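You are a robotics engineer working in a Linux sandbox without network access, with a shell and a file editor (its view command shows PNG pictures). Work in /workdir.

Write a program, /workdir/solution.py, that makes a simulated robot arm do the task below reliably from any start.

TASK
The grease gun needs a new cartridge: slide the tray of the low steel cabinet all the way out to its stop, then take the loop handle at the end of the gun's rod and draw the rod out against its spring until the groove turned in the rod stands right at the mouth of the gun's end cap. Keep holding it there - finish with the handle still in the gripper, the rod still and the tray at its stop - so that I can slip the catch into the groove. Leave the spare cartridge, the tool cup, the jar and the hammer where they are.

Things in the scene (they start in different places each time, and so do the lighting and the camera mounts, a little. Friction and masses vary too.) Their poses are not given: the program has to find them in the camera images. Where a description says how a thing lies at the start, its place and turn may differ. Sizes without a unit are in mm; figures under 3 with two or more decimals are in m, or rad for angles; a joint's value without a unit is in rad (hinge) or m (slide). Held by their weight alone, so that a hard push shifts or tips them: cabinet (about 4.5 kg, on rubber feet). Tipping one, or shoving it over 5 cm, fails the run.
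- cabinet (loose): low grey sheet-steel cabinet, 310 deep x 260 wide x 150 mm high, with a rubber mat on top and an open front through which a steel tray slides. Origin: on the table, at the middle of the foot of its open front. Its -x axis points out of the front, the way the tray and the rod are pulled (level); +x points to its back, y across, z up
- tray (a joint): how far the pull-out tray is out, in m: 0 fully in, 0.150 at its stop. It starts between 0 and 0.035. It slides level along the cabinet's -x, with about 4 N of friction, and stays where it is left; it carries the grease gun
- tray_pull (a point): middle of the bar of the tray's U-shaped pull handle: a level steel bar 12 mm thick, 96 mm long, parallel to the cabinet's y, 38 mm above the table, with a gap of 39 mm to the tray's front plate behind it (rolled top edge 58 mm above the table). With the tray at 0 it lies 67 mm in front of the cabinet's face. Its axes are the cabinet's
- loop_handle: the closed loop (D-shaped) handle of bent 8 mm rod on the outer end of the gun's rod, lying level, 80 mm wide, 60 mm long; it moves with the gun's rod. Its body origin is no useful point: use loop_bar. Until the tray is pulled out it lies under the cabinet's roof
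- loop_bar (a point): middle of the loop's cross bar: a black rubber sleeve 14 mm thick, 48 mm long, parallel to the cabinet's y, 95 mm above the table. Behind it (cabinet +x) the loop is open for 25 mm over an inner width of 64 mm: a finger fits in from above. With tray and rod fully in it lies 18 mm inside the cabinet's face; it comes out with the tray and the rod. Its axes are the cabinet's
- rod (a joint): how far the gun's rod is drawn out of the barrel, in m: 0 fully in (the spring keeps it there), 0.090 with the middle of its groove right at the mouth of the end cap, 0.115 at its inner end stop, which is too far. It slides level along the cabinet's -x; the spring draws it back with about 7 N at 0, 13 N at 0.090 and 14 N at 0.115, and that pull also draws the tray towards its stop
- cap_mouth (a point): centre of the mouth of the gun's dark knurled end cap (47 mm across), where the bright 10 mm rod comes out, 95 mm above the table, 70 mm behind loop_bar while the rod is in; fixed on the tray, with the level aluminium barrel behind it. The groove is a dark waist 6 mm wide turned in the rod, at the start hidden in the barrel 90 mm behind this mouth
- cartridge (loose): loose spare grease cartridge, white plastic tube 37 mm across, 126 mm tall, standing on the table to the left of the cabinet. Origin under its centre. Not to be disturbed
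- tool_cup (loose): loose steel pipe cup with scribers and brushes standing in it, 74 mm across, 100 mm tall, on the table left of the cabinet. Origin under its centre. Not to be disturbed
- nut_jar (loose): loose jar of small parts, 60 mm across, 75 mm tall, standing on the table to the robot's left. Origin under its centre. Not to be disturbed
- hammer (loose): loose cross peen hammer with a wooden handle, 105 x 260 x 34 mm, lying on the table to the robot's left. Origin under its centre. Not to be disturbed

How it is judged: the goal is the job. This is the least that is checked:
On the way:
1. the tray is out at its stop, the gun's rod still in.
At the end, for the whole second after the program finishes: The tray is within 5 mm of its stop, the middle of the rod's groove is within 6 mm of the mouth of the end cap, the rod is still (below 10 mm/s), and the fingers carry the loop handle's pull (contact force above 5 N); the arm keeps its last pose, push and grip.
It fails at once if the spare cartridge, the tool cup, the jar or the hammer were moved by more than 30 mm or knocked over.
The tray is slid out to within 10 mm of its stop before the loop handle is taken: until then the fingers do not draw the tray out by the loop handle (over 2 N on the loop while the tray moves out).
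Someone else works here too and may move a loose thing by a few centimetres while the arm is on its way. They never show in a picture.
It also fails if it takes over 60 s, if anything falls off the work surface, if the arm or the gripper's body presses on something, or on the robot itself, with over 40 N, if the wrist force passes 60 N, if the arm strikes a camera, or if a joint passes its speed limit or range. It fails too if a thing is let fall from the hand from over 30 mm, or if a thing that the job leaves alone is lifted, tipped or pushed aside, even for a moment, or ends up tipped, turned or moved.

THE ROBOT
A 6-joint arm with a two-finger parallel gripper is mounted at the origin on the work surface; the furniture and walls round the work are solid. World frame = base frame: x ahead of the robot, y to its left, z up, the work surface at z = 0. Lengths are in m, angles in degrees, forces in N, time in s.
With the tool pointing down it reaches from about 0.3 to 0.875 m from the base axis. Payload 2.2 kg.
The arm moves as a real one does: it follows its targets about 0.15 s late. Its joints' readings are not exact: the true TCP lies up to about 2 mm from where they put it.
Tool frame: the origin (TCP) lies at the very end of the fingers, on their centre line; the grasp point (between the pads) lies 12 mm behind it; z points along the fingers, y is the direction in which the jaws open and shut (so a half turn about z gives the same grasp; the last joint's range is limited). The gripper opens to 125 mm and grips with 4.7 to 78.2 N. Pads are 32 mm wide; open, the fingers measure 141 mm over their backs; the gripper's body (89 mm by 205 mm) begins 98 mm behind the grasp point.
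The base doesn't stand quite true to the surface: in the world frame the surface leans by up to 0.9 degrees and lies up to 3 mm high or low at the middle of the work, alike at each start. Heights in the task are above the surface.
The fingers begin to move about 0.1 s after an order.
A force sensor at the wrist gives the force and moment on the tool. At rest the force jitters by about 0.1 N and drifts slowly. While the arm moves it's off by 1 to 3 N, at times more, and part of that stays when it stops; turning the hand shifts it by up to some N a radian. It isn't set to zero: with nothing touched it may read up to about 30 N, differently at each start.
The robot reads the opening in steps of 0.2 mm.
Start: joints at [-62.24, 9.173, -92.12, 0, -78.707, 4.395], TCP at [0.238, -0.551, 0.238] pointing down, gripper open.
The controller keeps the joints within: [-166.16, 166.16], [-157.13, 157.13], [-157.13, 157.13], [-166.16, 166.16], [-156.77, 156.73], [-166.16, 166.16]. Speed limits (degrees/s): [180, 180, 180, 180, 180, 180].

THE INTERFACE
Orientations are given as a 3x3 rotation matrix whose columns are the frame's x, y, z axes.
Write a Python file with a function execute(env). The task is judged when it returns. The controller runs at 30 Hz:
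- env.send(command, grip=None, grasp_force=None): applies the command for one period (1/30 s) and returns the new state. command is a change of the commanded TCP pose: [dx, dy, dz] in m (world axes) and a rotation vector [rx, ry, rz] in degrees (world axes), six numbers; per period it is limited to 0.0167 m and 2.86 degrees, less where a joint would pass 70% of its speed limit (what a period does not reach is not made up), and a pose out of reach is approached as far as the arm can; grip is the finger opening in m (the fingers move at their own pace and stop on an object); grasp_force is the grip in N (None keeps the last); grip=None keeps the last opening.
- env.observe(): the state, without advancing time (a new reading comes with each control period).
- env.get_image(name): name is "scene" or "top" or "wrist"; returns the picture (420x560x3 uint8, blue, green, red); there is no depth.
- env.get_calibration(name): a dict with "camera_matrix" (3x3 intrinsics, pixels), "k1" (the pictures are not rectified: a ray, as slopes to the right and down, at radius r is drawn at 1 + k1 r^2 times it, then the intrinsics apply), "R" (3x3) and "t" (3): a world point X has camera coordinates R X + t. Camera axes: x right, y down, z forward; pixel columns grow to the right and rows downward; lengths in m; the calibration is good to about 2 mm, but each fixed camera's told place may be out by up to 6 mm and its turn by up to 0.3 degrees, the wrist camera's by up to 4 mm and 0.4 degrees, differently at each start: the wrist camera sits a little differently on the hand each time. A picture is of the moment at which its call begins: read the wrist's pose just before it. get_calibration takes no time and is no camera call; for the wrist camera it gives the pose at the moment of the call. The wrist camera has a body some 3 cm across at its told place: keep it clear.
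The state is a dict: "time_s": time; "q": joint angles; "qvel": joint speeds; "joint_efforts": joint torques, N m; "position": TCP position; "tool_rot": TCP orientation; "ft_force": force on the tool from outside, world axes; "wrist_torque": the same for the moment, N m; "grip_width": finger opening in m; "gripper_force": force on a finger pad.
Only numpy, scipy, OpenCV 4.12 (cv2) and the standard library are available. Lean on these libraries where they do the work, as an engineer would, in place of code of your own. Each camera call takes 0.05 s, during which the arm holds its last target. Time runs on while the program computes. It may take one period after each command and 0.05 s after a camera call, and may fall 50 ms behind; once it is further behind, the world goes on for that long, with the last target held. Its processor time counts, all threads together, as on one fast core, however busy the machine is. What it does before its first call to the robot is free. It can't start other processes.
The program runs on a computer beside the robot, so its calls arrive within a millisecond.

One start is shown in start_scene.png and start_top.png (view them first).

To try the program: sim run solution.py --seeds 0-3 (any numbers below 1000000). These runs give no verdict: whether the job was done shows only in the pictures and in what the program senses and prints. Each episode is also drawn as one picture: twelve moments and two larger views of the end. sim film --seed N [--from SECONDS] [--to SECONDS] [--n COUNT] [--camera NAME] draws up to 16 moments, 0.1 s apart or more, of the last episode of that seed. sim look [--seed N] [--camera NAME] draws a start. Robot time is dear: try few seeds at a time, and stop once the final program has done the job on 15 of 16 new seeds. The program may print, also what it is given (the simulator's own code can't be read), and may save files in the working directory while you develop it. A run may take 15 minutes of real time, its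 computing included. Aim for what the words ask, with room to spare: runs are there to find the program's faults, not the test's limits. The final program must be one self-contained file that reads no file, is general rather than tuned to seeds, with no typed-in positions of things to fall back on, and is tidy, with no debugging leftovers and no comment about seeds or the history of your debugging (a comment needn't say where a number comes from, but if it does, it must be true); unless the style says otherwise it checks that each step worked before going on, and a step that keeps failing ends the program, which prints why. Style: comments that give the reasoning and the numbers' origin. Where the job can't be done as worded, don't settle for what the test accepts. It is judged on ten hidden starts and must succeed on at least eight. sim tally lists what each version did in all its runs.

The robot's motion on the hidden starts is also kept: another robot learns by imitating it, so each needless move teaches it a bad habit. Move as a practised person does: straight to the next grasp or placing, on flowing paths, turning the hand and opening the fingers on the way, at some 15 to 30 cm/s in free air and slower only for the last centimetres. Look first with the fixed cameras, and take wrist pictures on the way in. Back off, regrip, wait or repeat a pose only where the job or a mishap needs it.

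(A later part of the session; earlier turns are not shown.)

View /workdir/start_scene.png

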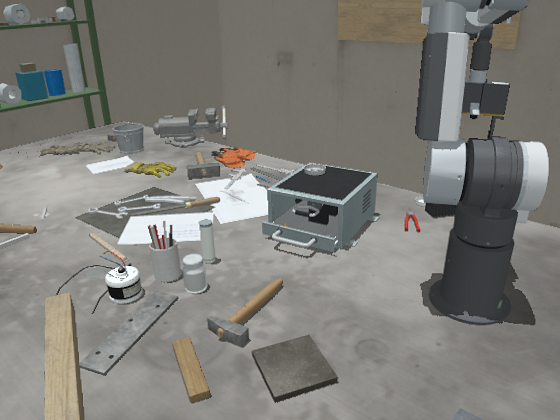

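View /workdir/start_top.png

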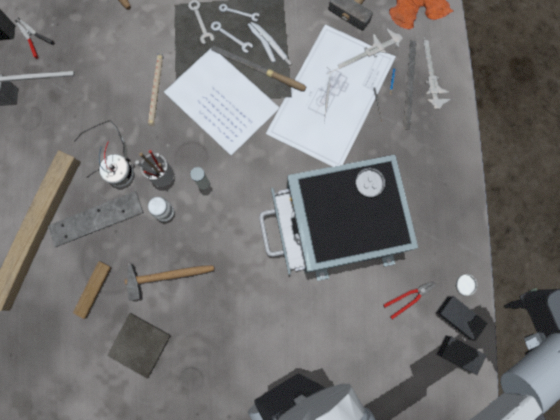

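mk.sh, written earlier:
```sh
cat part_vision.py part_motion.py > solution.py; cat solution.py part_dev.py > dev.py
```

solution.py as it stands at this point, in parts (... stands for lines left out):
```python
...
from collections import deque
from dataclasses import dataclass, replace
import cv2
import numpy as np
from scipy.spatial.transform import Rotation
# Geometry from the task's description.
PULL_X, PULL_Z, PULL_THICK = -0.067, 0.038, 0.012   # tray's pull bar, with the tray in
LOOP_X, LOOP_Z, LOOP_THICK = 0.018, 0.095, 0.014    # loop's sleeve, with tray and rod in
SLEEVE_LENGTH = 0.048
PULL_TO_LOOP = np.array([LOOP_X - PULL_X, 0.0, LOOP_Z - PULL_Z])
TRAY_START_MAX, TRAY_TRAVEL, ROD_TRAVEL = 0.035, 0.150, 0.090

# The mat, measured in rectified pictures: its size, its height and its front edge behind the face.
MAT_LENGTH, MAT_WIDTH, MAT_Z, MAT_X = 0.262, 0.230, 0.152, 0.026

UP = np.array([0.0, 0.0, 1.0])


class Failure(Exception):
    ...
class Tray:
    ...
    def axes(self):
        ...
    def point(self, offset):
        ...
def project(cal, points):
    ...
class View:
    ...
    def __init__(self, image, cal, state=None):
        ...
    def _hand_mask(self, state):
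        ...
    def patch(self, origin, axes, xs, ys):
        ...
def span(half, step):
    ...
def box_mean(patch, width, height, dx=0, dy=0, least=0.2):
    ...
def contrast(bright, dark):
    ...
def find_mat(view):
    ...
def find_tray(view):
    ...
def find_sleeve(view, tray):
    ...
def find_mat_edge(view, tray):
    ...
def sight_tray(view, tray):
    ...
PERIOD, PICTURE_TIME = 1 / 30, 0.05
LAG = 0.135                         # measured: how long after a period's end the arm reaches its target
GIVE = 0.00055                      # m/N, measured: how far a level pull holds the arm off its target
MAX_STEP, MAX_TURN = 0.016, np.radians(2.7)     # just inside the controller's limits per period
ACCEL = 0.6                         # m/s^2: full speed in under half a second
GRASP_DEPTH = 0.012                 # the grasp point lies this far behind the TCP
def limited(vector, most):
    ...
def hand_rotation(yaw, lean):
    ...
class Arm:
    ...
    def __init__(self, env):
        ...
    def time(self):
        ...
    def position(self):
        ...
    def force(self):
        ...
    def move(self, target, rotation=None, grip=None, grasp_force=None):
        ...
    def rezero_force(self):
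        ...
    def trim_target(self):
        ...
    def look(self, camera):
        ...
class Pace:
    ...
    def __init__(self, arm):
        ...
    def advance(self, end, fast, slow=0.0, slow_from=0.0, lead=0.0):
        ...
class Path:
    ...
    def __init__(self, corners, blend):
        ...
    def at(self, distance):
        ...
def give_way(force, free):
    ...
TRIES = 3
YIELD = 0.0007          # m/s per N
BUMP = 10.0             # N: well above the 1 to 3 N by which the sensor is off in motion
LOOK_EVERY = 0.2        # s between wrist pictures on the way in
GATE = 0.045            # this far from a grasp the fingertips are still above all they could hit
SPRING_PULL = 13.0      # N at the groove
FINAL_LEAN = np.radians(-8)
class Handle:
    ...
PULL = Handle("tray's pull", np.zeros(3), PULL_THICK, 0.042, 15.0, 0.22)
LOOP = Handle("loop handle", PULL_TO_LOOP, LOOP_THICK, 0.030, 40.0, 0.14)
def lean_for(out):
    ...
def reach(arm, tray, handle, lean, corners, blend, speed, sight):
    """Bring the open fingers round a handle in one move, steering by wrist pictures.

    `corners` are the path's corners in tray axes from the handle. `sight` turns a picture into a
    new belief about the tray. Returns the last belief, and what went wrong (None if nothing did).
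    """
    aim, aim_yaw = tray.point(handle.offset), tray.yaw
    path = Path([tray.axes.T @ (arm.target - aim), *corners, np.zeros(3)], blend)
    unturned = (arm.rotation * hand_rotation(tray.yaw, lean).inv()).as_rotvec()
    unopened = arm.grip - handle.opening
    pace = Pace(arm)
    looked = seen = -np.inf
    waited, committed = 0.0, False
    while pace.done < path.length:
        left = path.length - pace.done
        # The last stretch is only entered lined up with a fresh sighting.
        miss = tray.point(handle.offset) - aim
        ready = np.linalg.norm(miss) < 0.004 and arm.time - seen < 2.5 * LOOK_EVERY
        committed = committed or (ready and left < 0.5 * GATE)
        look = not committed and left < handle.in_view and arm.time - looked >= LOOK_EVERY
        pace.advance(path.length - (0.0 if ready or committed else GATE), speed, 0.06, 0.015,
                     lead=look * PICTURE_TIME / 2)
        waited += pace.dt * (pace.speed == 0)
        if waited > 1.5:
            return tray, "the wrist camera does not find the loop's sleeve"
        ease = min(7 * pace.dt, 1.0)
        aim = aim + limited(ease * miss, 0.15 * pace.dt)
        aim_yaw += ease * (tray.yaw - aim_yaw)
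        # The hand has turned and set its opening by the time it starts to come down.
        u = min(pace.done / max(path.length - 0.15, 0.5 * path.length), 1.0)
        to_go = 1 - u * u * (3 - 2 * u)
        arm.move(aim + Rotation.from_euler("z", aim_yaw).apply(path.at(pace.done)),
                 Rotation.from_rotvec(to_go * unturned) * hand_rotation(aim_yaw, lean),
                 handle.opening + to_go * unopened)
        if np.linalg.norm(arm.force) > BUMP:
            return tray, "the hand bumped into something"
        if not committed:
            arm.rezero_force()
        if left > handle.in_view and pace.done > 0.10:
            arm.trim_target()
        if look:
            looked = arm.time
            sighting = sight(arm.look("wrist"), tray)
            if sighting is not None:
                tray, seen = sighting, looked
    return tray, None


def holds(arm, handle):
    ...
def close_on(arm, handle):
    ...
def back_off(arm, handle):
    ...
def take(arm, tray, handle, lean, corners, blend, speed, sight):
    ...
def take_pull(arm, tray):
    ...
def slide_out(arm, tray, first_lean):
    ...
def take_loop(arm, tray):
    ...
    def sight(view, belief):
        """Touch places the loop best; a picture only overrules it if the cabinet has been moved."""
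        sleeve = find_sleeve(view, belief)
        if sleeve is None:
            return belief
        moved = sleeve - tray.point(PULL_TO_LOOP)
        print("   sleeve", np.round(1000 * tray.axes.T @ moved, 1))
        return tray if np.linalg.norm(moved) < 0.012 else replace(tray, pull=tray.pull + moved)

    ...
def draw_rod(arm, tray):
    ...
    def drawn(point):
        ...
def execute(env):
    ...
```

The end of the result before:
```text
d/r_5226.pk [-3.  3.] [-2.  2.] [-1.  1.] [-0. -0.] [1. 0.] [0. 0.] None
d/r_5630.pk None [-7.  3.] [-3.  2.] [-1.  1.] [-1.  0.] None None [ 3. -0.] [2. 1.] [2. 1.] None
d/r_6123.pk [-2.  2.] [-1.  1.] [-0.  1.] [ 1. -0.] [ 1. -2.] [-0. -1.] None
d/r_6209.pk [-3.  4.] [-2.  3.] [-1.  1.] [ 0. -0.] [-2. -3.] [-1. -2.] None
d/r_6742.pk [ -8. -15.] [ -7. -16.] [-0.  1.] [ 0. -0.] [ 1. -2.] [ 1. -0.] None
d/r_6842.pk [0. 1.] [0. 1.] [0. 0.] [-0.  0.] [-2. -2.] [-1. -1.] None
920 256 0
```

```bash
cd /workdir; python3 - <<'E'
s=open('part_motion.py').read()
def rep(a,b):
    global s
    assert s.count(a)==1,a
    s=s.replace(a,b)
rep("    looked = seen = -np.inf\n    waited, committed = 0.0, False\n","    looked, waited = -np.inf, 0.0\n    seen = committed = False\n")
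rep("lined up with a fresh sighting.","lined up with what the latest picture shows.")
rep("np.linalg.norm(miss) < 0.004 and arm.time - seen < 2.5 * LOOK_EVERY","seen and np.linalg.norm(miss) < 0.004")
rep("            if sighting is not None:\n                tray, seen = sighting, looked\n","            seen = sighting is not None\n            tray = sighting if seen else tray\n")
rep('        print("   sleeve", np.round(1000 * tray.axes.T @ moved, 1))\n','')
open('part_motion.py','w').write(s)
E
sh mk.sh; cat dev.py - > dev2.py <<'E'
_st=sight_tray
def sight_tray(v,t):
    r=_st(v,t)
    if r is not None and not EV: r=replace(r,pull=r.point([-.024,0,0]))
    return r
E
sim run dev.py --seeds 20; sim run dev2.py --seeds 1
```

```text
seed 20: ran (11.05 s)
  peaks (forces smoothed over 0.04 s; joint_speed as a share of its limit): {'wrist_N': 15.19, 'joint_speed': 0.3}; upsets: ['cabinet was moved 26 mm at 1.7 s']
  printed:
    reach 3.25 [ 0.5224 -0.1261  0.038 ] 35.4 out 0.0209 tgt-pos [ 0.6 -0.8 -4. ] F [ 1.  -0.6  0.1] w 0.042
    take_pull 3.58 [ 0.5229 -0.1261  0.0366] 35.4 out 0.0209 tgt-pos [-0.4 -0.3  1.4] F [ 2.3  0.3 -3. ] w 0.0118
    slide_out 5.12 [ 0.446  -0.0162  0.0369] 35.4 out 0.15 tgt-pos [-9.2 -1.3  0.6] F [15.2  1.  -7.3] w 0.0118
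    reach 6.87 [ 0.446  -0.0162  0.0369] 35.4 out 0.15 tgt-pos [-2.   0.2 -4.5] F [ 0.2 -0.3 -0.4] w 0.0299
    take_loop 7.13 [ 0.446  -0.0162  0.0369] 35.4 out 0.15 tgt-pos [0.6 0.3 0.2] F [-3.7 -1.5  7.2] w 0.0134
    holding the rod 89.2 mm out against 13.0 N
    end 8.6
    after 1s 89.7 [13.2 -1.6 -4. ]
    key 5223
seed 20 drawn, picture: /workdir/pics/film_11_20.png
1 run
seed 1: ran (13.0 s)
  peaks (forces smoothed over 0.04 s; joint_speed as a share of its limit): {'wrist_N': 21.94, 'joint_speed': 0.37}
  printed:
    reach 3.32 [ 0.5413 -0.083   0.038 ] 34.64 out 0.0077 tgt-pos [ 2.8 -1.8 -8.5] F [-12.8  -2.4  20. ] w 0.042
    tray's pull: the hand bumped into something
    reach 5.23 [ 0.5566 -0.1055  0.038 ] 34.65 out 0.0038 tgt-pos [ 0.5 -1.7 -4.3] F [-0.8  0.5 -1.1] w 0.042
    take_pull 5.57 [ 0.558  -0.1053  0.0374] 34.65 out 0.0038 tgt-pos [-0.6 -1.3  0.6] F [-3.1  0.8  0.5] w 0.0116
    slide_out 7.03 [0.4754 0.0158 0.0375] 34.65 out 0.15 tgt-pos [-9.  -2.1  0.8] F [13.8  3.2 -7.5] w 0.0118
    reach 8.78 [0.4754 0.0158 0.0375] 34.65 out 0.15 tgt-pos [-2.  -0.5 -4.5] F [ 0.5  0.5 -1.1] w 0.0299
    take_loop 9.05 [0.4754 0.0158 0.0375] 34.65 out 0.15 tgt-pos [ 0.  -0.5  0.2] F [-2.3 -1.1  3.1] w 0.0134
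    holding the rod 89.3 mm out against 13.4 N
    end 10.55
    after 1s 89.6 [13.3 -0.8 -4. ]
    key 5413
seed 1 drawn, picture: /workdir/pics/film_12_1.png
1 run
```

```bash
cd /workdir; sed -n '/^# -* motion/,$p' solution.py; python3 -m pyflakes solution.py; awk 'length>112' solution.py
```

```text
# ---------------------------------------------------------------------------------------- motion

PERIOD, PICTURE_TIME = 1 / 30, 0.05
LAG = 0.135                         # measured: how long after a period's end the arm reaches its target
GIVE = 0.00055                      # m/N, measured: how far a level pull holds the arm off its target
MAX_STEP, MAX_TURN = 0.016, np.radians(2.7)     # just inside the controller's limits per period
ACCEL = 0.6                         # m/s^2: full speed in under half a second
GRASP_DEPTH = 0.012                 # the grasp point lies this far behind the TCP


def limited(vector, most):
    return vector * min(1.0, most / max(np.linalg.norm(vector), 1e-12))


def hand_rotation(yaw, lean):
    """Jaws along the cabinet's x, camera on its +y side, wrist leaning out from the cabinet."""
    down = np.array([[0.0, 1.0, 0.0], [1.0, 0.0, 0.0], [0.0, 0.0, -1.0]])
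    return Rotation.from_euler("ZY", [yaw, -lean]) * Rotation.from_matrix(down)


class Arm:
    """Takes absolute targets for the grasp point and turns them into the controller's steps."""

    def __init__(self, env):
        self.env = env
        self.state = env.observe()
        self.target, self.rotation = self.position, Rotation.from_matrix(self.state["tool_rot"])
        self.grip = self.state["grip_width"]
        self.sent = deque(maxlen=12)    # recent (time, target, rotation)
        self.force_zero = np.array(self.state["ft_force"])

    @property
    def time(self):
        return self.state["time_s"]

    @property
    def position(self):
        return self.state["position"] - GRASP_DEPTH * self.state["tool_rot"][:, 2]

    @property
    def force(self):
        return self.state["ft_force"] - self.force_zero

    def move(self, target, rotation=None, grip=None, grasp_force=None):
        """One period towards the target."""
        rotation = self.rotation if rotation is None else rotation
        turn = limited((rotation * self.rotation.inv()).as_rotvec(), MAX_TURN)
        tcp = self.target + self.rotation.apply(GRASP_DEPTH * UP)
        self.rotation = Rotation.from_rotvec(turn) * self.rotation
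        tip = self.rotation.apply(GRASP_DEPTH * UP)
        step = limited(target + tip - tcp, MAX_STEP)
        self.target = tcp + step - tip
        self.grip = self.grip if grip is None else grip
        self.state = self.env.send(np.r_[step, np.degrees(turn)], grip=grip, grasp_force=grasp_force)
        self.sent.append((self.time, self.target, self.rotation))

    def rezero_force(self):
        """While nothing is touched, follow the sensor's zero, which shifts as the hand turns."""
        self.force_zero += 0.08 * self.force

    def trim_target(self):
        """In steady free motion, find the controller's true target.

        Commands are relative, and the arm starts some 8 mm off its own target, so the sum of the
        steps is slowly drawn to where the arm is seen to arrive one lag later.
        """
        times = [s[0] for s in self.sent]
        then = self.time - LAG
        if times[0] > then:
            return
        i = np.searchsorted(times, then, side="right") - 1
        (t0, p0, r0), (t1, p1, r1) = self.sent[i], self.sent[i + 1]
        share = (then - t0) / (t1 - t0)
        due = Rotation.from_rotvec(share * (r1 * r0.inv()).as_rotvec()) * r0
        shift = 0.1 * (self.position - (p0 + share * (p1 - p0)))
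        turn = Rotation.from_rotvec(
            0.1 * (Rotation.from_matrix(self.state["tool_rot"]) * due.inv()).as_rotvec())
        self.target, self.rotation = self.target + shift, turn * self.rotation
        self.sent = deque(((t, p + shift, turn * r) for t, p, r in self.sent), self.sent.maxlen)

    def look(self, camera):
        cal = self.env.get_calibration(camera)
        view = View(self.env.get_image(camera), cal, self.state if camera == "wrist" else None)
        self.state = self.env.observe()
        return view


class Pace:
    """Distance covered along a path, by the clock, so that pictures do not break the flow."""

    def __init__(self, arm):
        self.arm, self.clock = arm, arm.time - PERIOD
        self.done = self.speed = self.dt = 0.0

    def advance(self, end, fast, slow=0.0, slow_from=0.0, lead=0.0):
        """Go on towards `end`, at `fast` until `slow_from` before it and at `slow` from there.

        `lead` runs that many seconds ahead, for a target that is about to be held.
        """
        now = self.arm.time + lead
        self.dt, self.clock = min(now - self.clock, 0.1), now
        left = max(end - self.done, 0.0)
        self.speed = min(fast, self.speed + ACCEL * self.dt, np.sqrt(ACCEL * left),
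                         np.sqrt(slow ** 2 + ACCEL * max(left - slow_from, 0.0)))
        self.done += min(self.speed * self.dt, left)
        return self.done


class Path:
    """A polyline with its corners rounded off over `blend`, looked up by distance."""

    def __init__(self, corners, blend):
        corners = np.array(corners, float)
        u = np.linspace(0, 1, 20)[:, None]
        points = [corners[:1]]
        for before, corner, after in zip(corners, corners[1:], corners[2:]):
            a, b = (corner + limited(0.5 * (p - corner), blend) for p in (before, after))
            points.append((1 - u) ** 2 * a + 2 * u * (1 - u) * corner + u ** 2 * b)
        self.points = np.vstack(points + [corners[-1:]])
        self.marks = np.r_[0, np.cumsum(np.linalg.norm(np.diff(self.points, axis=0), axis=1))]
        self.length = self.marks[-1]

    def at(self, distance):
        return np.array([np.interp(distance, self.marks, c) for c in self.points.T])


def give_way(force, free):
    """One period's yielding to the part of each force component beyond `free`."""
    return YIELD * PERIOD * (force - np.clip(force, -free, free))


# ---------------------------------------------------------------------------------------- the job

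TRIES = 3
YIELD = 0.0007          # m/s per N
BUMP = 10.0             # N: well above the 1 to 3 N by which the sensor is off in motion
LOOK_EVERY = 0.2        # s between wrist pictures on the way in
GATE = 0.045            # this far from a grasp the fingertips are still above all they could hit
SPRING_PULL = 13.0      # N at the groove
FINAL_LEAN = np.radians(-8)


@dataclass
class Handle:
    name: str
    offset: np.ndarray  # from the pull bar, tray axes
    thickness: float
    opening: float      # puts the 8 mm inner finger in the middle of the gap behind the bar
    grip: float
    in_view: float      # wrist pictures are worth taking from this far before the grasp


# A light grip lets the pull bar turn between the pads; the loop is held at three times its pull.
PULL = Handle("tray's pull", np.zeros(3), PULL_THICK, 0.042, 15.0, 0.22)
LOOP = Handle("loop handle", PULL_TO_LOOP, LOOP_THICK, 0.030, 40.0, 0.14)


def lean_for(out):
    """The hand's lean on the pull bar with the tray this far out.

    The gripper's body reaches 102 mm to either side of the bar, 136 mm above the table when upright.
    With the tray in, it must lean out to clear the 150 mm roof by 10 mm or more. That lowers its outer
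    end below the 126 mm cartridge, so it straightens as soon as the roof allows, while that end is
    still over the tray's own track. It ends leaning in a little, which lifts the outer end further.
    """
    return np.interp(out, [0.005, 0.065, 0.125], [np.radians(20), 0.0, FINAL_LEAN])


def reach(arm, tray, handle, lean, corners, blend, speed, sight):
    """Bring the open fingers round a handle in one move, steering by wrist pictures.

    `corners` are the path's corners in tray axes from the handle. `sight` turns a picture into a
    new belief about the tray. Returns the last belief, and what went wrong (None if nothing did).
    """
    aim, aim_yaw = tray.point(handle.offset), tray.yaw
    path = Path([tray.axes.T @ (arm.target - aim), *corners, np.zeros(3)], blend)
    unturned = (arm.rotation * hand_rotation(tray.yaw, lean).inv()).as_rotvec()
    unopened = arm.grip - handle.opening
    pace = Pace(arm)
    looked, waited = -np.inf, 0.0
    seen = committed = False
    while pace.done < path.length:
        left = path.length - pace.done
        # The last stretch is only entered lined up with what the latest picture shows.
        miss = tray.point(handle.offset) - aim
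        ready = seen and np.linalg.norm(miss) < 0.004
        committed = committed or (ready and left < 0.5 * GATE)
        look = not committed and left < handle.in_view and arm.time - looked >= LOOK_EVERY
        pace.advance(path.length - (0.0 if ready or committed else GATE), speed, 0.06, 0.015,
                     lead=look * PICTURE_TIME / 2)
        waited += pace.dt * (pace.speed == 0)
        if waited > 1.5:
            return tray, "the wrist camera does not find the loop's sleeve"
        ease = min(7 * pace.dt, 1.0)
        aim = aim + limited(ease * miss, 0.15 * pace.dt)
        aim_yaw += ease * (tray.yaw - aim_yaw)
        # The hand has turned and set its opening by the time it starts to come down.
        u = min(pace.done / max(path.length - 0.15, 0.5 * path.length), 1.0)
        to_go = 1 - u * u * (3 - 2 * u)
        arm.move(aim + Rotation.from_euler("z", aim_yaw).apply(path.at(pace.done)),
                 Rotation.from_rotvec(to_go * unturned) * hand_rotation(aim_yaw, lean),
                 handle.opening + to_go * unopened)
        if np.linalg.norm(arm.force) > BUMP:
            return tray, "the hand bumped into something"
        if not committed:
            arm.rezero_force()
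        if left > handle.in_view and pace.done > 0.10:
            arm.trim_target()
        if look:
            looked = arm.time
            sighting = sight(arm.look("wrist"), tray)
            seen = sighting is not None
            tray = sighting if seen else tray
    return tray, None


def holds(arm, handle):
    return abs(arm.state["grip_width"] - handle.thickness) < 0.003


def close_on(arm, handle):
    """Shut the fingers, letting the bar centre the hand. True if they stop on the bar."""
    start, widths = arm.time, deque(maxlen=3)
    while arm.time - start < 1.0 and arm.state["grip_width"] > handle.thickness / 2:
        arm.move(arm.target + give_way(arm.force, 6.0), grip=0.0, grasp_force=handle.grip)
        widths.append(arm.state["grip_width"])
        if holds(arm, handle) and np.ptp(widths) < 0.0003 and arm.state["gripper_force"] > handle.grip / 2:
            return True
    return False


def back_off(arm, handle):
    """After a mishap: open and draw back along the fingers, clear of the handle."""
    start, back = arm.position, -arm.state["tool_rot"][:, 2]
    for _ in range(8 if arm.grip < handle.opening else 0):      # the fingers let go first
        arm.move(start, grip=handle.opening)
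    pace, distance = Pace(arm), 0.08
    while pace.done < distance:
        arm.move(start + back * pace.advance(distance, 0.15))


def take(arm, tray, handle, lean, corners, blend, speed, sight):
    """Grasp a handle, trying again after a mishap. Returns the belief about the tray."""
    for _ in range(TRIES):
        tray, mishap = reach(arm, tray, handle, lean, corners, blend, speed, sight)
        if mishap is None and close_on(arm, handle):
            return tray
        print(f"{handle.name}: {mishap or 'the fingers did not close on it'}")
        back_off(arm, handle)
        # Try again from above: by way of the last corner, unless the hand is already below that.
        distance = np.linalg.norm(arm.target - tray.point(handle.offset))
        corners = [c for c in corners[-1:] if np.linalg.norm(c) < distance]
        speed = 0.12
    raise Failure(f"could not take hold of the {handle.name}")


def take_pull(arm, tray):
    lean = lean_for(tray.out)
    # Over the roof and the tin on it at about the start's height, then down along the fingers.
    apex = 0.195 * np.array([-np.tan(lean), 0.0, 1.0])
    sighted = take(arm, tray, PULL, lean, [apex], 0.12, 0.28, sight_tray)
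    # The grasp tells the bar's place along x better than the camera.
    return replace(sighted, pull=arm.position), lean


def slide_out(arm, tray, first_lean):
    """Draw the tray out until its stop is felt. Returns the tray as it stands there."""
    axes, start = tray.axes, arm.target
    expected = TRAY_TRAVEL - tray.out
    window = 0.012                  # the stop must be felt within this of where it was seen to be
    overrun = window + GIVE * 15.0  # with the arm's give, so that a stop at the far end is felt too
    pace, aside, drags = Pace(arm), np.zeros(3), []
    deadline = arm.time + 5.0
    while arm.time < deadline:
        # The target slows to a creep at the expected stop; the arm itself is then some mm short of it.
        done = pace.advance(expected + overrun, 0.16, 0.03, overrun)
        aside += give_way(axes.T @ arm.force, 3.0) * [0, 1, 1]
        arm.move(start + axes @ (aside - [done, 0, 0]),
                 hand_rotation(tray.yaw, min(first_lean, lean_for(tray.out + done))))
        pull = axes[:, 0] @ arm.force
        short = expected - axes[:, 0] @ (tray.pull - arm.position)
        if not holds(arm, PULL):
            raise Failure("the tray's pull slipped out of the fingers")
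        if short > window:
            drags.append(pull)
            if pull > 22:           # five times the tray's friction, and too little to drag the cabinet
                arm.move(arm.position)
                raise Failure(f"the tray jams {1000 * short:.0f} mm before its stop")
        elif pull > np.median(drags) + 6:
            return Tray(arm.position, tray.yaw, TRAY_TRAVEL)
        elif short < -window:
            break
    raise Failure("the tray's stop was not felt")


def take_loop(arm, tray):
    """From the pull bar over to the loop handle. Returns the tray, still at its stop."""
    # The pull is eased off just before the fingers open, or the stretched arm would spring outward.
    # They open only a little, as the cartridge may stand right beside the outer one.
    start = arm.time
    while arm.state["grip_width"] < PULL_THICK + 0.001:
        arm.move(tray.pull, grip=PULL_THICK + 0.010 if arm.time - start > 1.5 * PERIOD else None)
        if arm.time - start > 1.0:
            raise Failure("the fingers do not open")

    def sight(view, belief):
        """Touch places the loop best; a picture only overrules it if the cabinet has been moved."""
        sleeve = find_sleeve(view, belief)
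        if sleeve is None:
            return belief
        moved = sleeve - tray.point(PULL_TO_LOOP)
        return tray if np.linalg.norm(moved) < 0.012 else replace(tray, pull=tray.pull + moved)

    # Up off the pull bar, across with the fingertips well above the sleeve, and down along them.
    along = np.array([-np.tan(FINAL_LEAN), 0.0, 1.0])
    corners = [0.105 * along - PULL_TO_LOOP, 0.048 * along]
    return take(arm, tray, LOOP, FINAL_LEAN, corners, 0.045, 0.20, sight)


def draw_rod(arm, tray):
    """Draw the rod out to its groove, settle there and check the hold."""
    axes, start = tray.axes, arm.target
    rest = tray.point(PULL_TO_LOOP)

    def drawn(point):
        return axes[:, 0] @ (rest - point)

    pace, aside = Pace(arm), np.zeros(3)
    distance = ROD_TRAVEL - drawn(start) + GIVE * SPRING_PULL
    settling, before = 0.0, arm.position
    while settling < 2.0:
        done = pace.advance(distance, 0.13)
        aside += give_way(axes.T @ arm.force, 4.0) * [0, 1, 1]
        short = ROD_TRAVEL - drawn(arm.position)
        speed, before = np.linalg.norm(arm.position - before) / PERIOD, arm.position
        settling += PERIOD * (done >= distance)
        if settling > LAG:
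            if abs(short) < 0.0008 and speed < 0.004:
                break
            # Make up the rest of the arm's give, less what it is already on its way to do.
            aside[0] -= 0.15 * (short - np.sign(short) * min(speed * LAG, abs(short)))
        arm.move(start + axes @ (aside - [done, 0, 0]))
        pull = axes[:, 0] @ arm.force
        if not holds(arm, LOOP):
            raise Failure("the loop handle slipped out of the fingers")
        if pull > 25:       # nearly twice the spring's pull
            arm.move(arm.position)
            raise Failure(f"the rod jams {1000 * short:.0f} mm before its groove")
    else:
        raise Failure("the arm does not settle at the groove")
    if pull < 7:
        raise Failure(f"the fingers feel only {pull:.1f} N of the spring's 13 N")
    print(f"holding the rod {1000 * drawn(arm.position):.1f} mm out against {pull:.1f} N")


def execute(env):
    cv2.setNumThreads(1)
    arm = Arm(env)
    try:
        for _ in range(TRIES):
            tray = find_tray(arm.look("top"))
            if tray is not None:
                break
        else:
            raise Failure("the top camera does not find the cabinet")
        tray, lean = take_pull(arm, tray)
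        tray = slide_out(arm, tray, lean)
        tray = take_loop(arm, tray)
        draw_rod(arm, tray)
    except Failure as failure:
        print(f"stopped: {failure}")
```

```bash
cd /workdir; python3 - <<'E'
s=open('solution.py').read()
def rep(a,b):
    global s
    assert s.count(a)==1,a
    s=s.replace(a,b)
rep("YIELD = 0.0007          # m/s per N\n","")
rep("GRASP_DEPTH = 0.012 ","YIELD = 0.0007                      # m/s per N: slow enough to be stable with that give and lag\nGRASP_DEPTH = 0.012 ")
rep("FINAL_LEAN = np.radians(-8)\n","FINAL_LEAN = np.radians(-8)     # leaning in: see lean_for; it also hooks the inner finger behind the loop\n")
rep("by 10 mm or more.","by about 10 mm.")
rep("and too little to drag the cabinet","and half the cabinet's weight")
rep("# The mat, measured in rectified pictures: its size, its height and its front edge behind the face.","# The mat: its size and its front edge behind the face are read off rectified pictures, to a few mm;\n# its top is taken as 2 mm above the roof.")
rep("""        aside += give_way(axes.T @ arm.force, 3.0) * [0, 1, 1]
""","""        aside += give_way(axes.T @ arm.force, 3.0) * [0, 1, 1]      # the tray's track sets the line
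        before = arm.position
""")
rep("        elif pull > np.median(drags) + 6:\n","        elif pull > np.median(drags) + 6 and np.linalg.norm(arm.position - before) < 0.01 * PERIOD:\n            # The pull has risen well above the friction and the hand has stalled.\n")
rep("def take_pull(arm, tray):\n",'def take_pull(arm, tray):\n    """From the start to the pull bar. Returns the tray and the lean at which the hand holds it."""\n')
open('solution.py','w').write(s)
E
sim run solution.py --seeds 100-105
```

```text
seed 100: ran (9.95 s)
  peaks (forces smoothed over 0.04 s; joint_speed as a share of its limit): {'wrist_N': 14.36, 'joint_speed': 0.29}
  printed:
    holding the rod 90.5 mm out against 12.7 N
seed 101: ran (10.33 s)
  peaks (forces smoothed over 0.04 s; joint_speed as a share of its limit): {'wrist_N': 14.58, 'joint_speed': 0.35}
  printed:
    holding the rod 89.3 mm out against 13.0 N
seed 102: ran (9.8 s)
  peaks (forces smoothed over 0.04 s; joint_speed as a share of its limit): {'wrist_N': 14.44, 'joint_speed': 0.38}; upsets: ['cabinet was moved 26 mm at 2.1 s']
  printed:
    holding the rod 89.4 mm out against 12.7 N
seed 103: ran (10.7 s)
  peaks (forces smoothed over 0.04 s; joint_speed as a share of its limit): {'wrist_N': 14.9, 'joint_speed': 0.29}; upsets: ['cabinet was moved 18 mm at 2.3 s']
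  printed:
    holding the rod 89.7 mm out against 12.7 N
seed 104: ran (10.2 s)
  peaks (forces smoothed over 0.04 s; joint_speed as a share of its limit): {'wrist_N': 14.03, 'joint_speed': 0.36}
  printed:
    holding the rod 89.2 mm out against 12.6 N
seed 105: ran (10.52 s)
  peaks (forces smoothed over 0.04 s; joint_speed as a share of its limit): {'wrist_N': 14.78, 'joint_speed': 0.34}; upsets: ['cabinet was moved 29 mm at 2.7 s']
  printed:
    holding the rod 89.3 mm out against 13.1 N
seed 100 drawn, picture: /workdir/pics/film_18_100.png
seed 101 drawn, picture: /workdir/pics/film_18_101.png
seed 102 drawn, picture: /workdir/pics/film_18_102.png
seed 103 drawn, picture: /workdir/pics/film_18_103.png
seed 104 drawn, picture: /workdir/pics/film_18_104.png
seed 105 drawn, picture: /workdir/pics/film_18_105.png
6 run
```

```bash
cd /workdir; sim run solution.py --seeds 106-115 | grep -v drawn; python3 -c "
import cv2,glob,numpy as np
F=[glob.glob('pics/film_*_%d.png'%s)[0] for s in range(100,116)]
I=[cv2.imread(f) for f in F]
W=[cv2.resize(i[675:,:600],(450,338)) for i in I]
cv2.imwrite('m1.png',np.vstack([np.hstack(W[i:i+4]) for i in range(0,16,4)]))
T=[np.hstack([cv2.resize(i[70:190,60:210],None,fx=1.5,fy=1.5),cv2.resize(i[520:640,960:1110],None,fx=1.5,fy=1.5)]) for i in I]
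cv2.imwrite('m2.png',np.vstack([np.hstack(T[i:i+4]) for i in range(0,16,4)]))
W=[i[760:1040,650:1100] for i in I]
cv2.imwrite('m0.png',np.vstack([np.hstack(W[i:i+4]) for i in range(0,16,4)]))
"
```

View /workdir/m1.png

View /workdir/m2.png

```text
seed 106: ran (10.0 s)
  peaks (forces smoothed over 0.04 s; joint_speed as a share of its limit): {'wrist_N': 14.95, 'joint_speed': 0.33}
  printed:
    holding the rod 89.3 mm out against 12.7 N
seed 107: ran (9.93 s)
  peaks (forces smoothed over 0.04 s; joint_speed as a share of its limit): {'wrist_N': 14.88, 'joint_speed': 0.29}
  printed:
    holding the rod 89.3 mm out against 12.9 N
seed 108: ran (10.27 s)
  peaks (forces smoothed over 0.04 s; joint_speed as a share of its limit): {'wrist_N': 15.02, 'joint_speed': 0.33}; upsets: ['cabinet was moved 27 mm at 2.3 s']
  printed:
    holding the rod 89.9 mm out against 12.9 N
seed 109: ran (10.33 s)
  peaks (forces smoothed over 0.04 s; joint_speed as a share of its limit): {'wrist_N': 15.34, 'joint_speed': 0.37}
  printed:
    holding the rod 89.9 mm out against 13.2 N
seed 110: ran (10.43 s)
  peaks (forces smoothed over 0.04 s; joint_speed as a share of its limit): {'wrist_N': 15.64, 'joint_speed': 0.29}
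  printed:
    holding the rod 89.3 mm out against 13.1 N
seed 111: ran (10.0 s)
  peaks (forces smoothed over 0.04 s; joint_speed as a share of its limit): {'wrist_N': 14.86, 'joint_speed': 0.34}
  printed:
    holding the rod 89.3 mm out against 12.9 N
seed 112: ran (10.27 s)
  peaks (forces smoothed over 0.04 s; joint_speed as a share of its limit): {'wrist_N': 15.09, 'joint_speed': 0.34}
  printed:
    holding the rod 90.3 mm out against 12.9 N
seed 113: ran (10.2 s)
  peaks (forces smoothed over 0.04 s; joint_speed as a share of its limit): {'wrist_N': 14.56, 'joint_speed': 0.37}
  printed:
    holding the rod 89.2 mm out against 13.0 N
seed 114: ran (9.9 s)
  peaks (forces smoothed over 0.04 s; joint_speed as a share of its limit): {'wrist_N': 15.24, 'joint_speed': 0.27}
  printed:
    holding the rod 89.3 mm out against 13.1 N
seed 115: ran (10.0 s)
  peaks (forces smoothed over 0.04 s; joint_speed as a share of its limit): {'wrist_N': 14.92, 'joint_speed': 0.34}
  printed:
    holding the rod 90.1 mm out against 13.1 N
10 run
```

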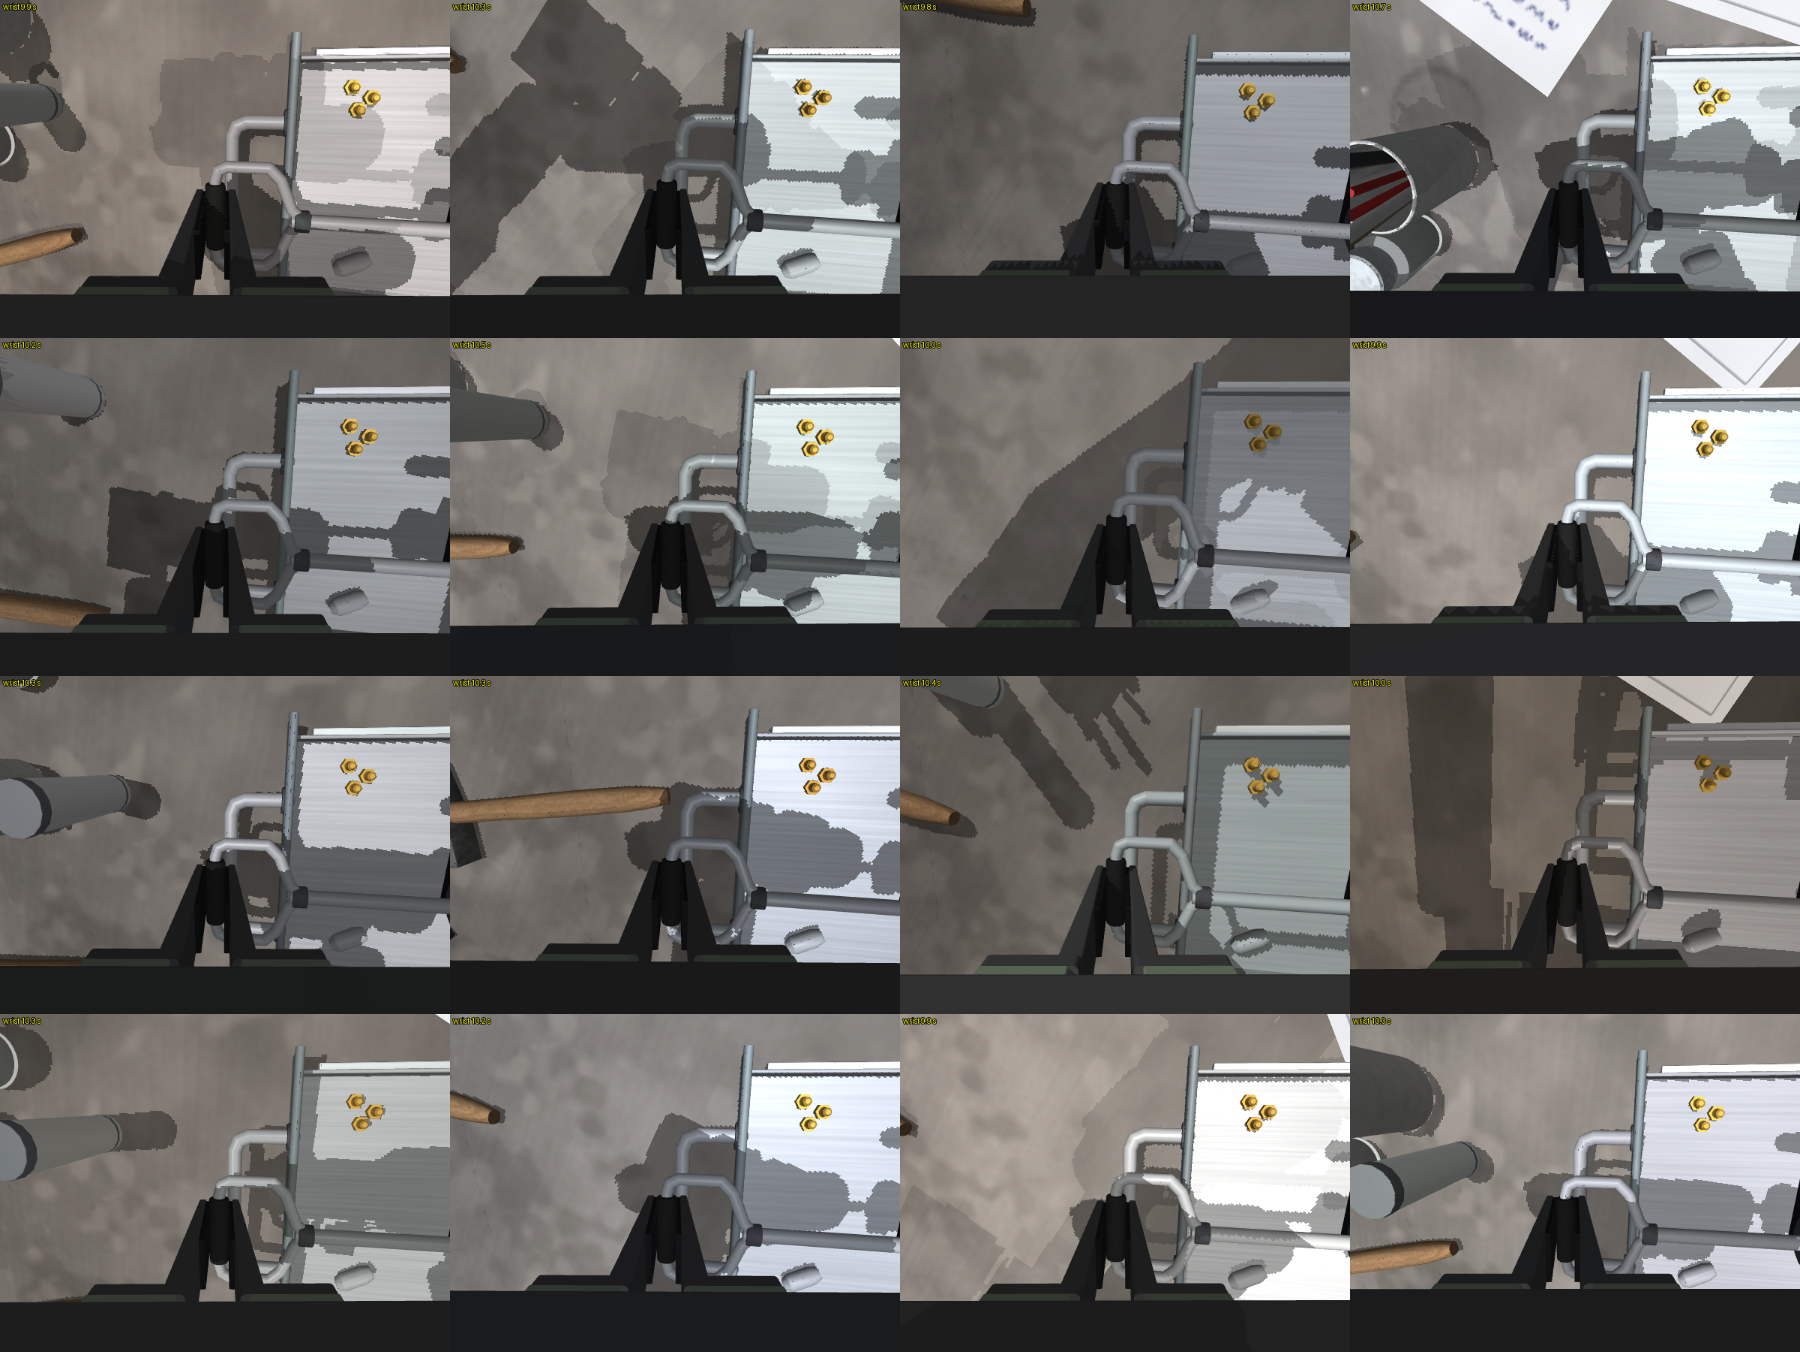

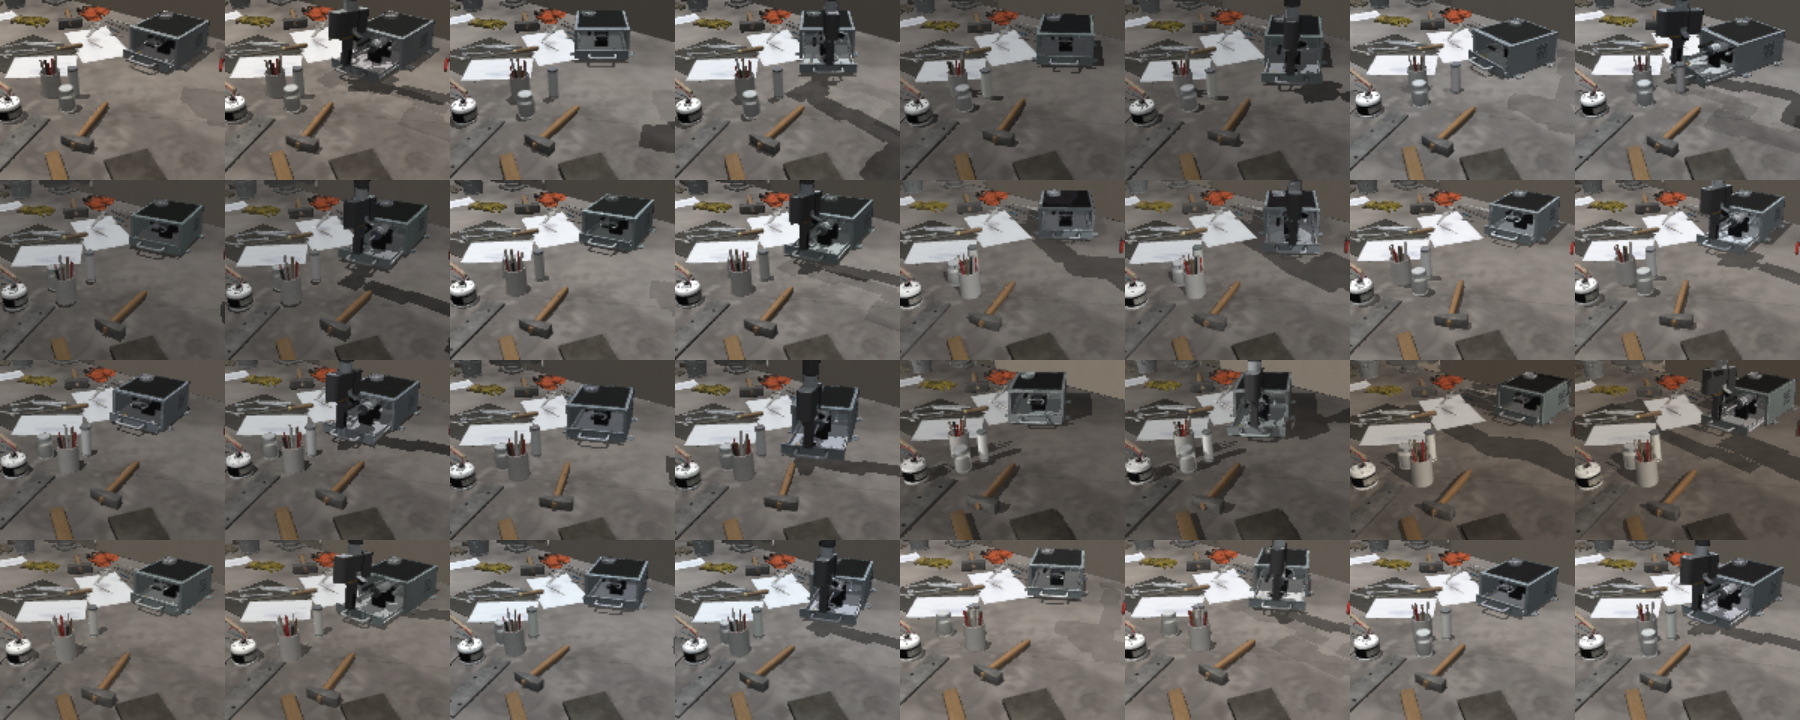

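```bash
cd /workdir; sim film --seed 109 --from 4.6 --to 7.2 --n 12 --camera wrist; sim tally; mkdir -p /tmp/dev; mv part_*.py dev*.py p0.py p1.py t?.py an.py gr*.py lag.py v.py mk.sh m?.png d /tmp/dev/; rm -rf __pycache__; grep -n -i "seed\|debug\|pickle\|open(" solution.py; ls; cp "$(ls -t pics/*.png | head -1)" /tmp/last.png
```

View /tmp/last.png

```text
picture: /workdir/pics/part_0_109.png
version 1, p0.py: 1 runs, on seeds 0; peak wrist force 0 N, highest fall 0 mm, largest shift of a thing to be left alone 0 mm
version 2, p1.py: 3 runs, on seeds 0-2; peak wrist force 3 N, highest fall 0 mm, largest shift of a thing to be left alone 0 mm
version 3, dev.py: 1 runs, on seeds 0; peak wrist force 15 N, highest fall 0 mm, largest shift of a thing to be left alone 0 mm
version 4, dev.py: 1 runs, on seeds 2; peak wrist force 15 N, highest fall 0 mm, largest shift of a thing to be left alone 0 mm
version 5, dev.py: 4 runs, on seeds 3-4,19-20; peak wrist force 15 N, highest fall 0 mm, largest shift of a thing to be left alone 0 mm
version 6, dev.py: 1 runs, on seeds 20; peak wrist force 15 N, highest fall 0 mm, largest shift of a thing to be left alone 0 mm
version 7, dev2.py: 1 runs, on seeds 1; peak wrist force 22 N, highest fall 0 mm, largest shift of a thing to be left alone 0 mm
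version 8, solution.py as it stands: 16 runs, on seeds 100-115; peak wrist force 16 N, highest fall 0 mm, largest shift of a thing to be left alone 0 mm
pics
solution.py
start_scene.png
start_top.png
```

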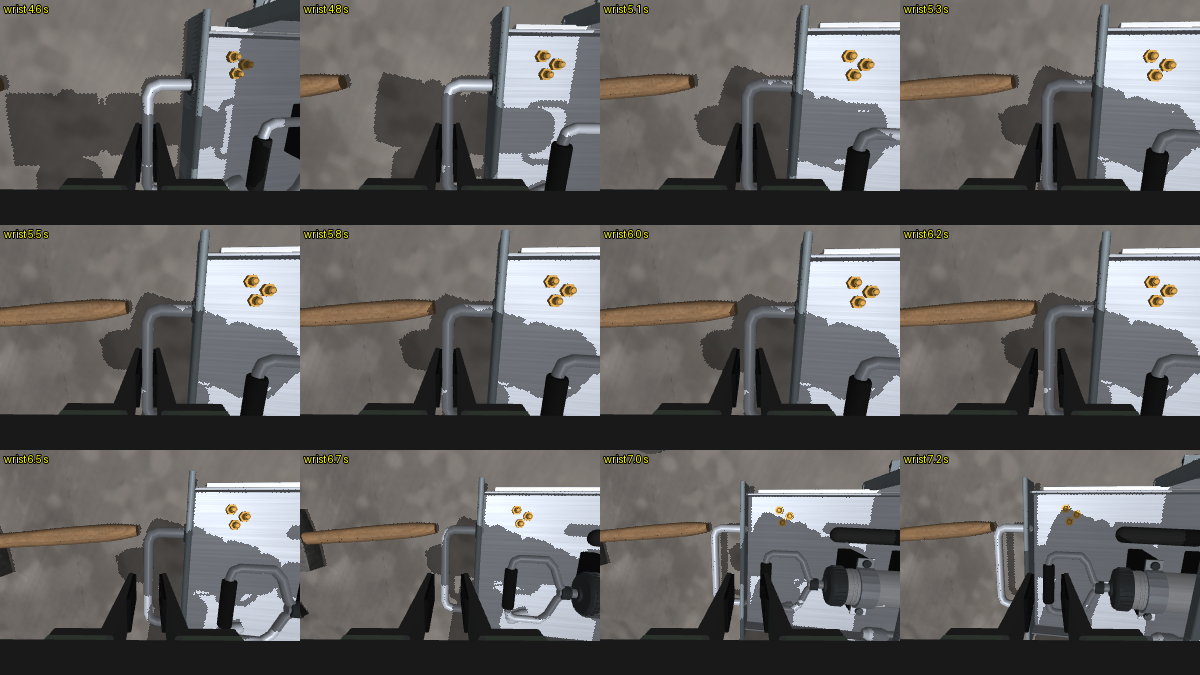

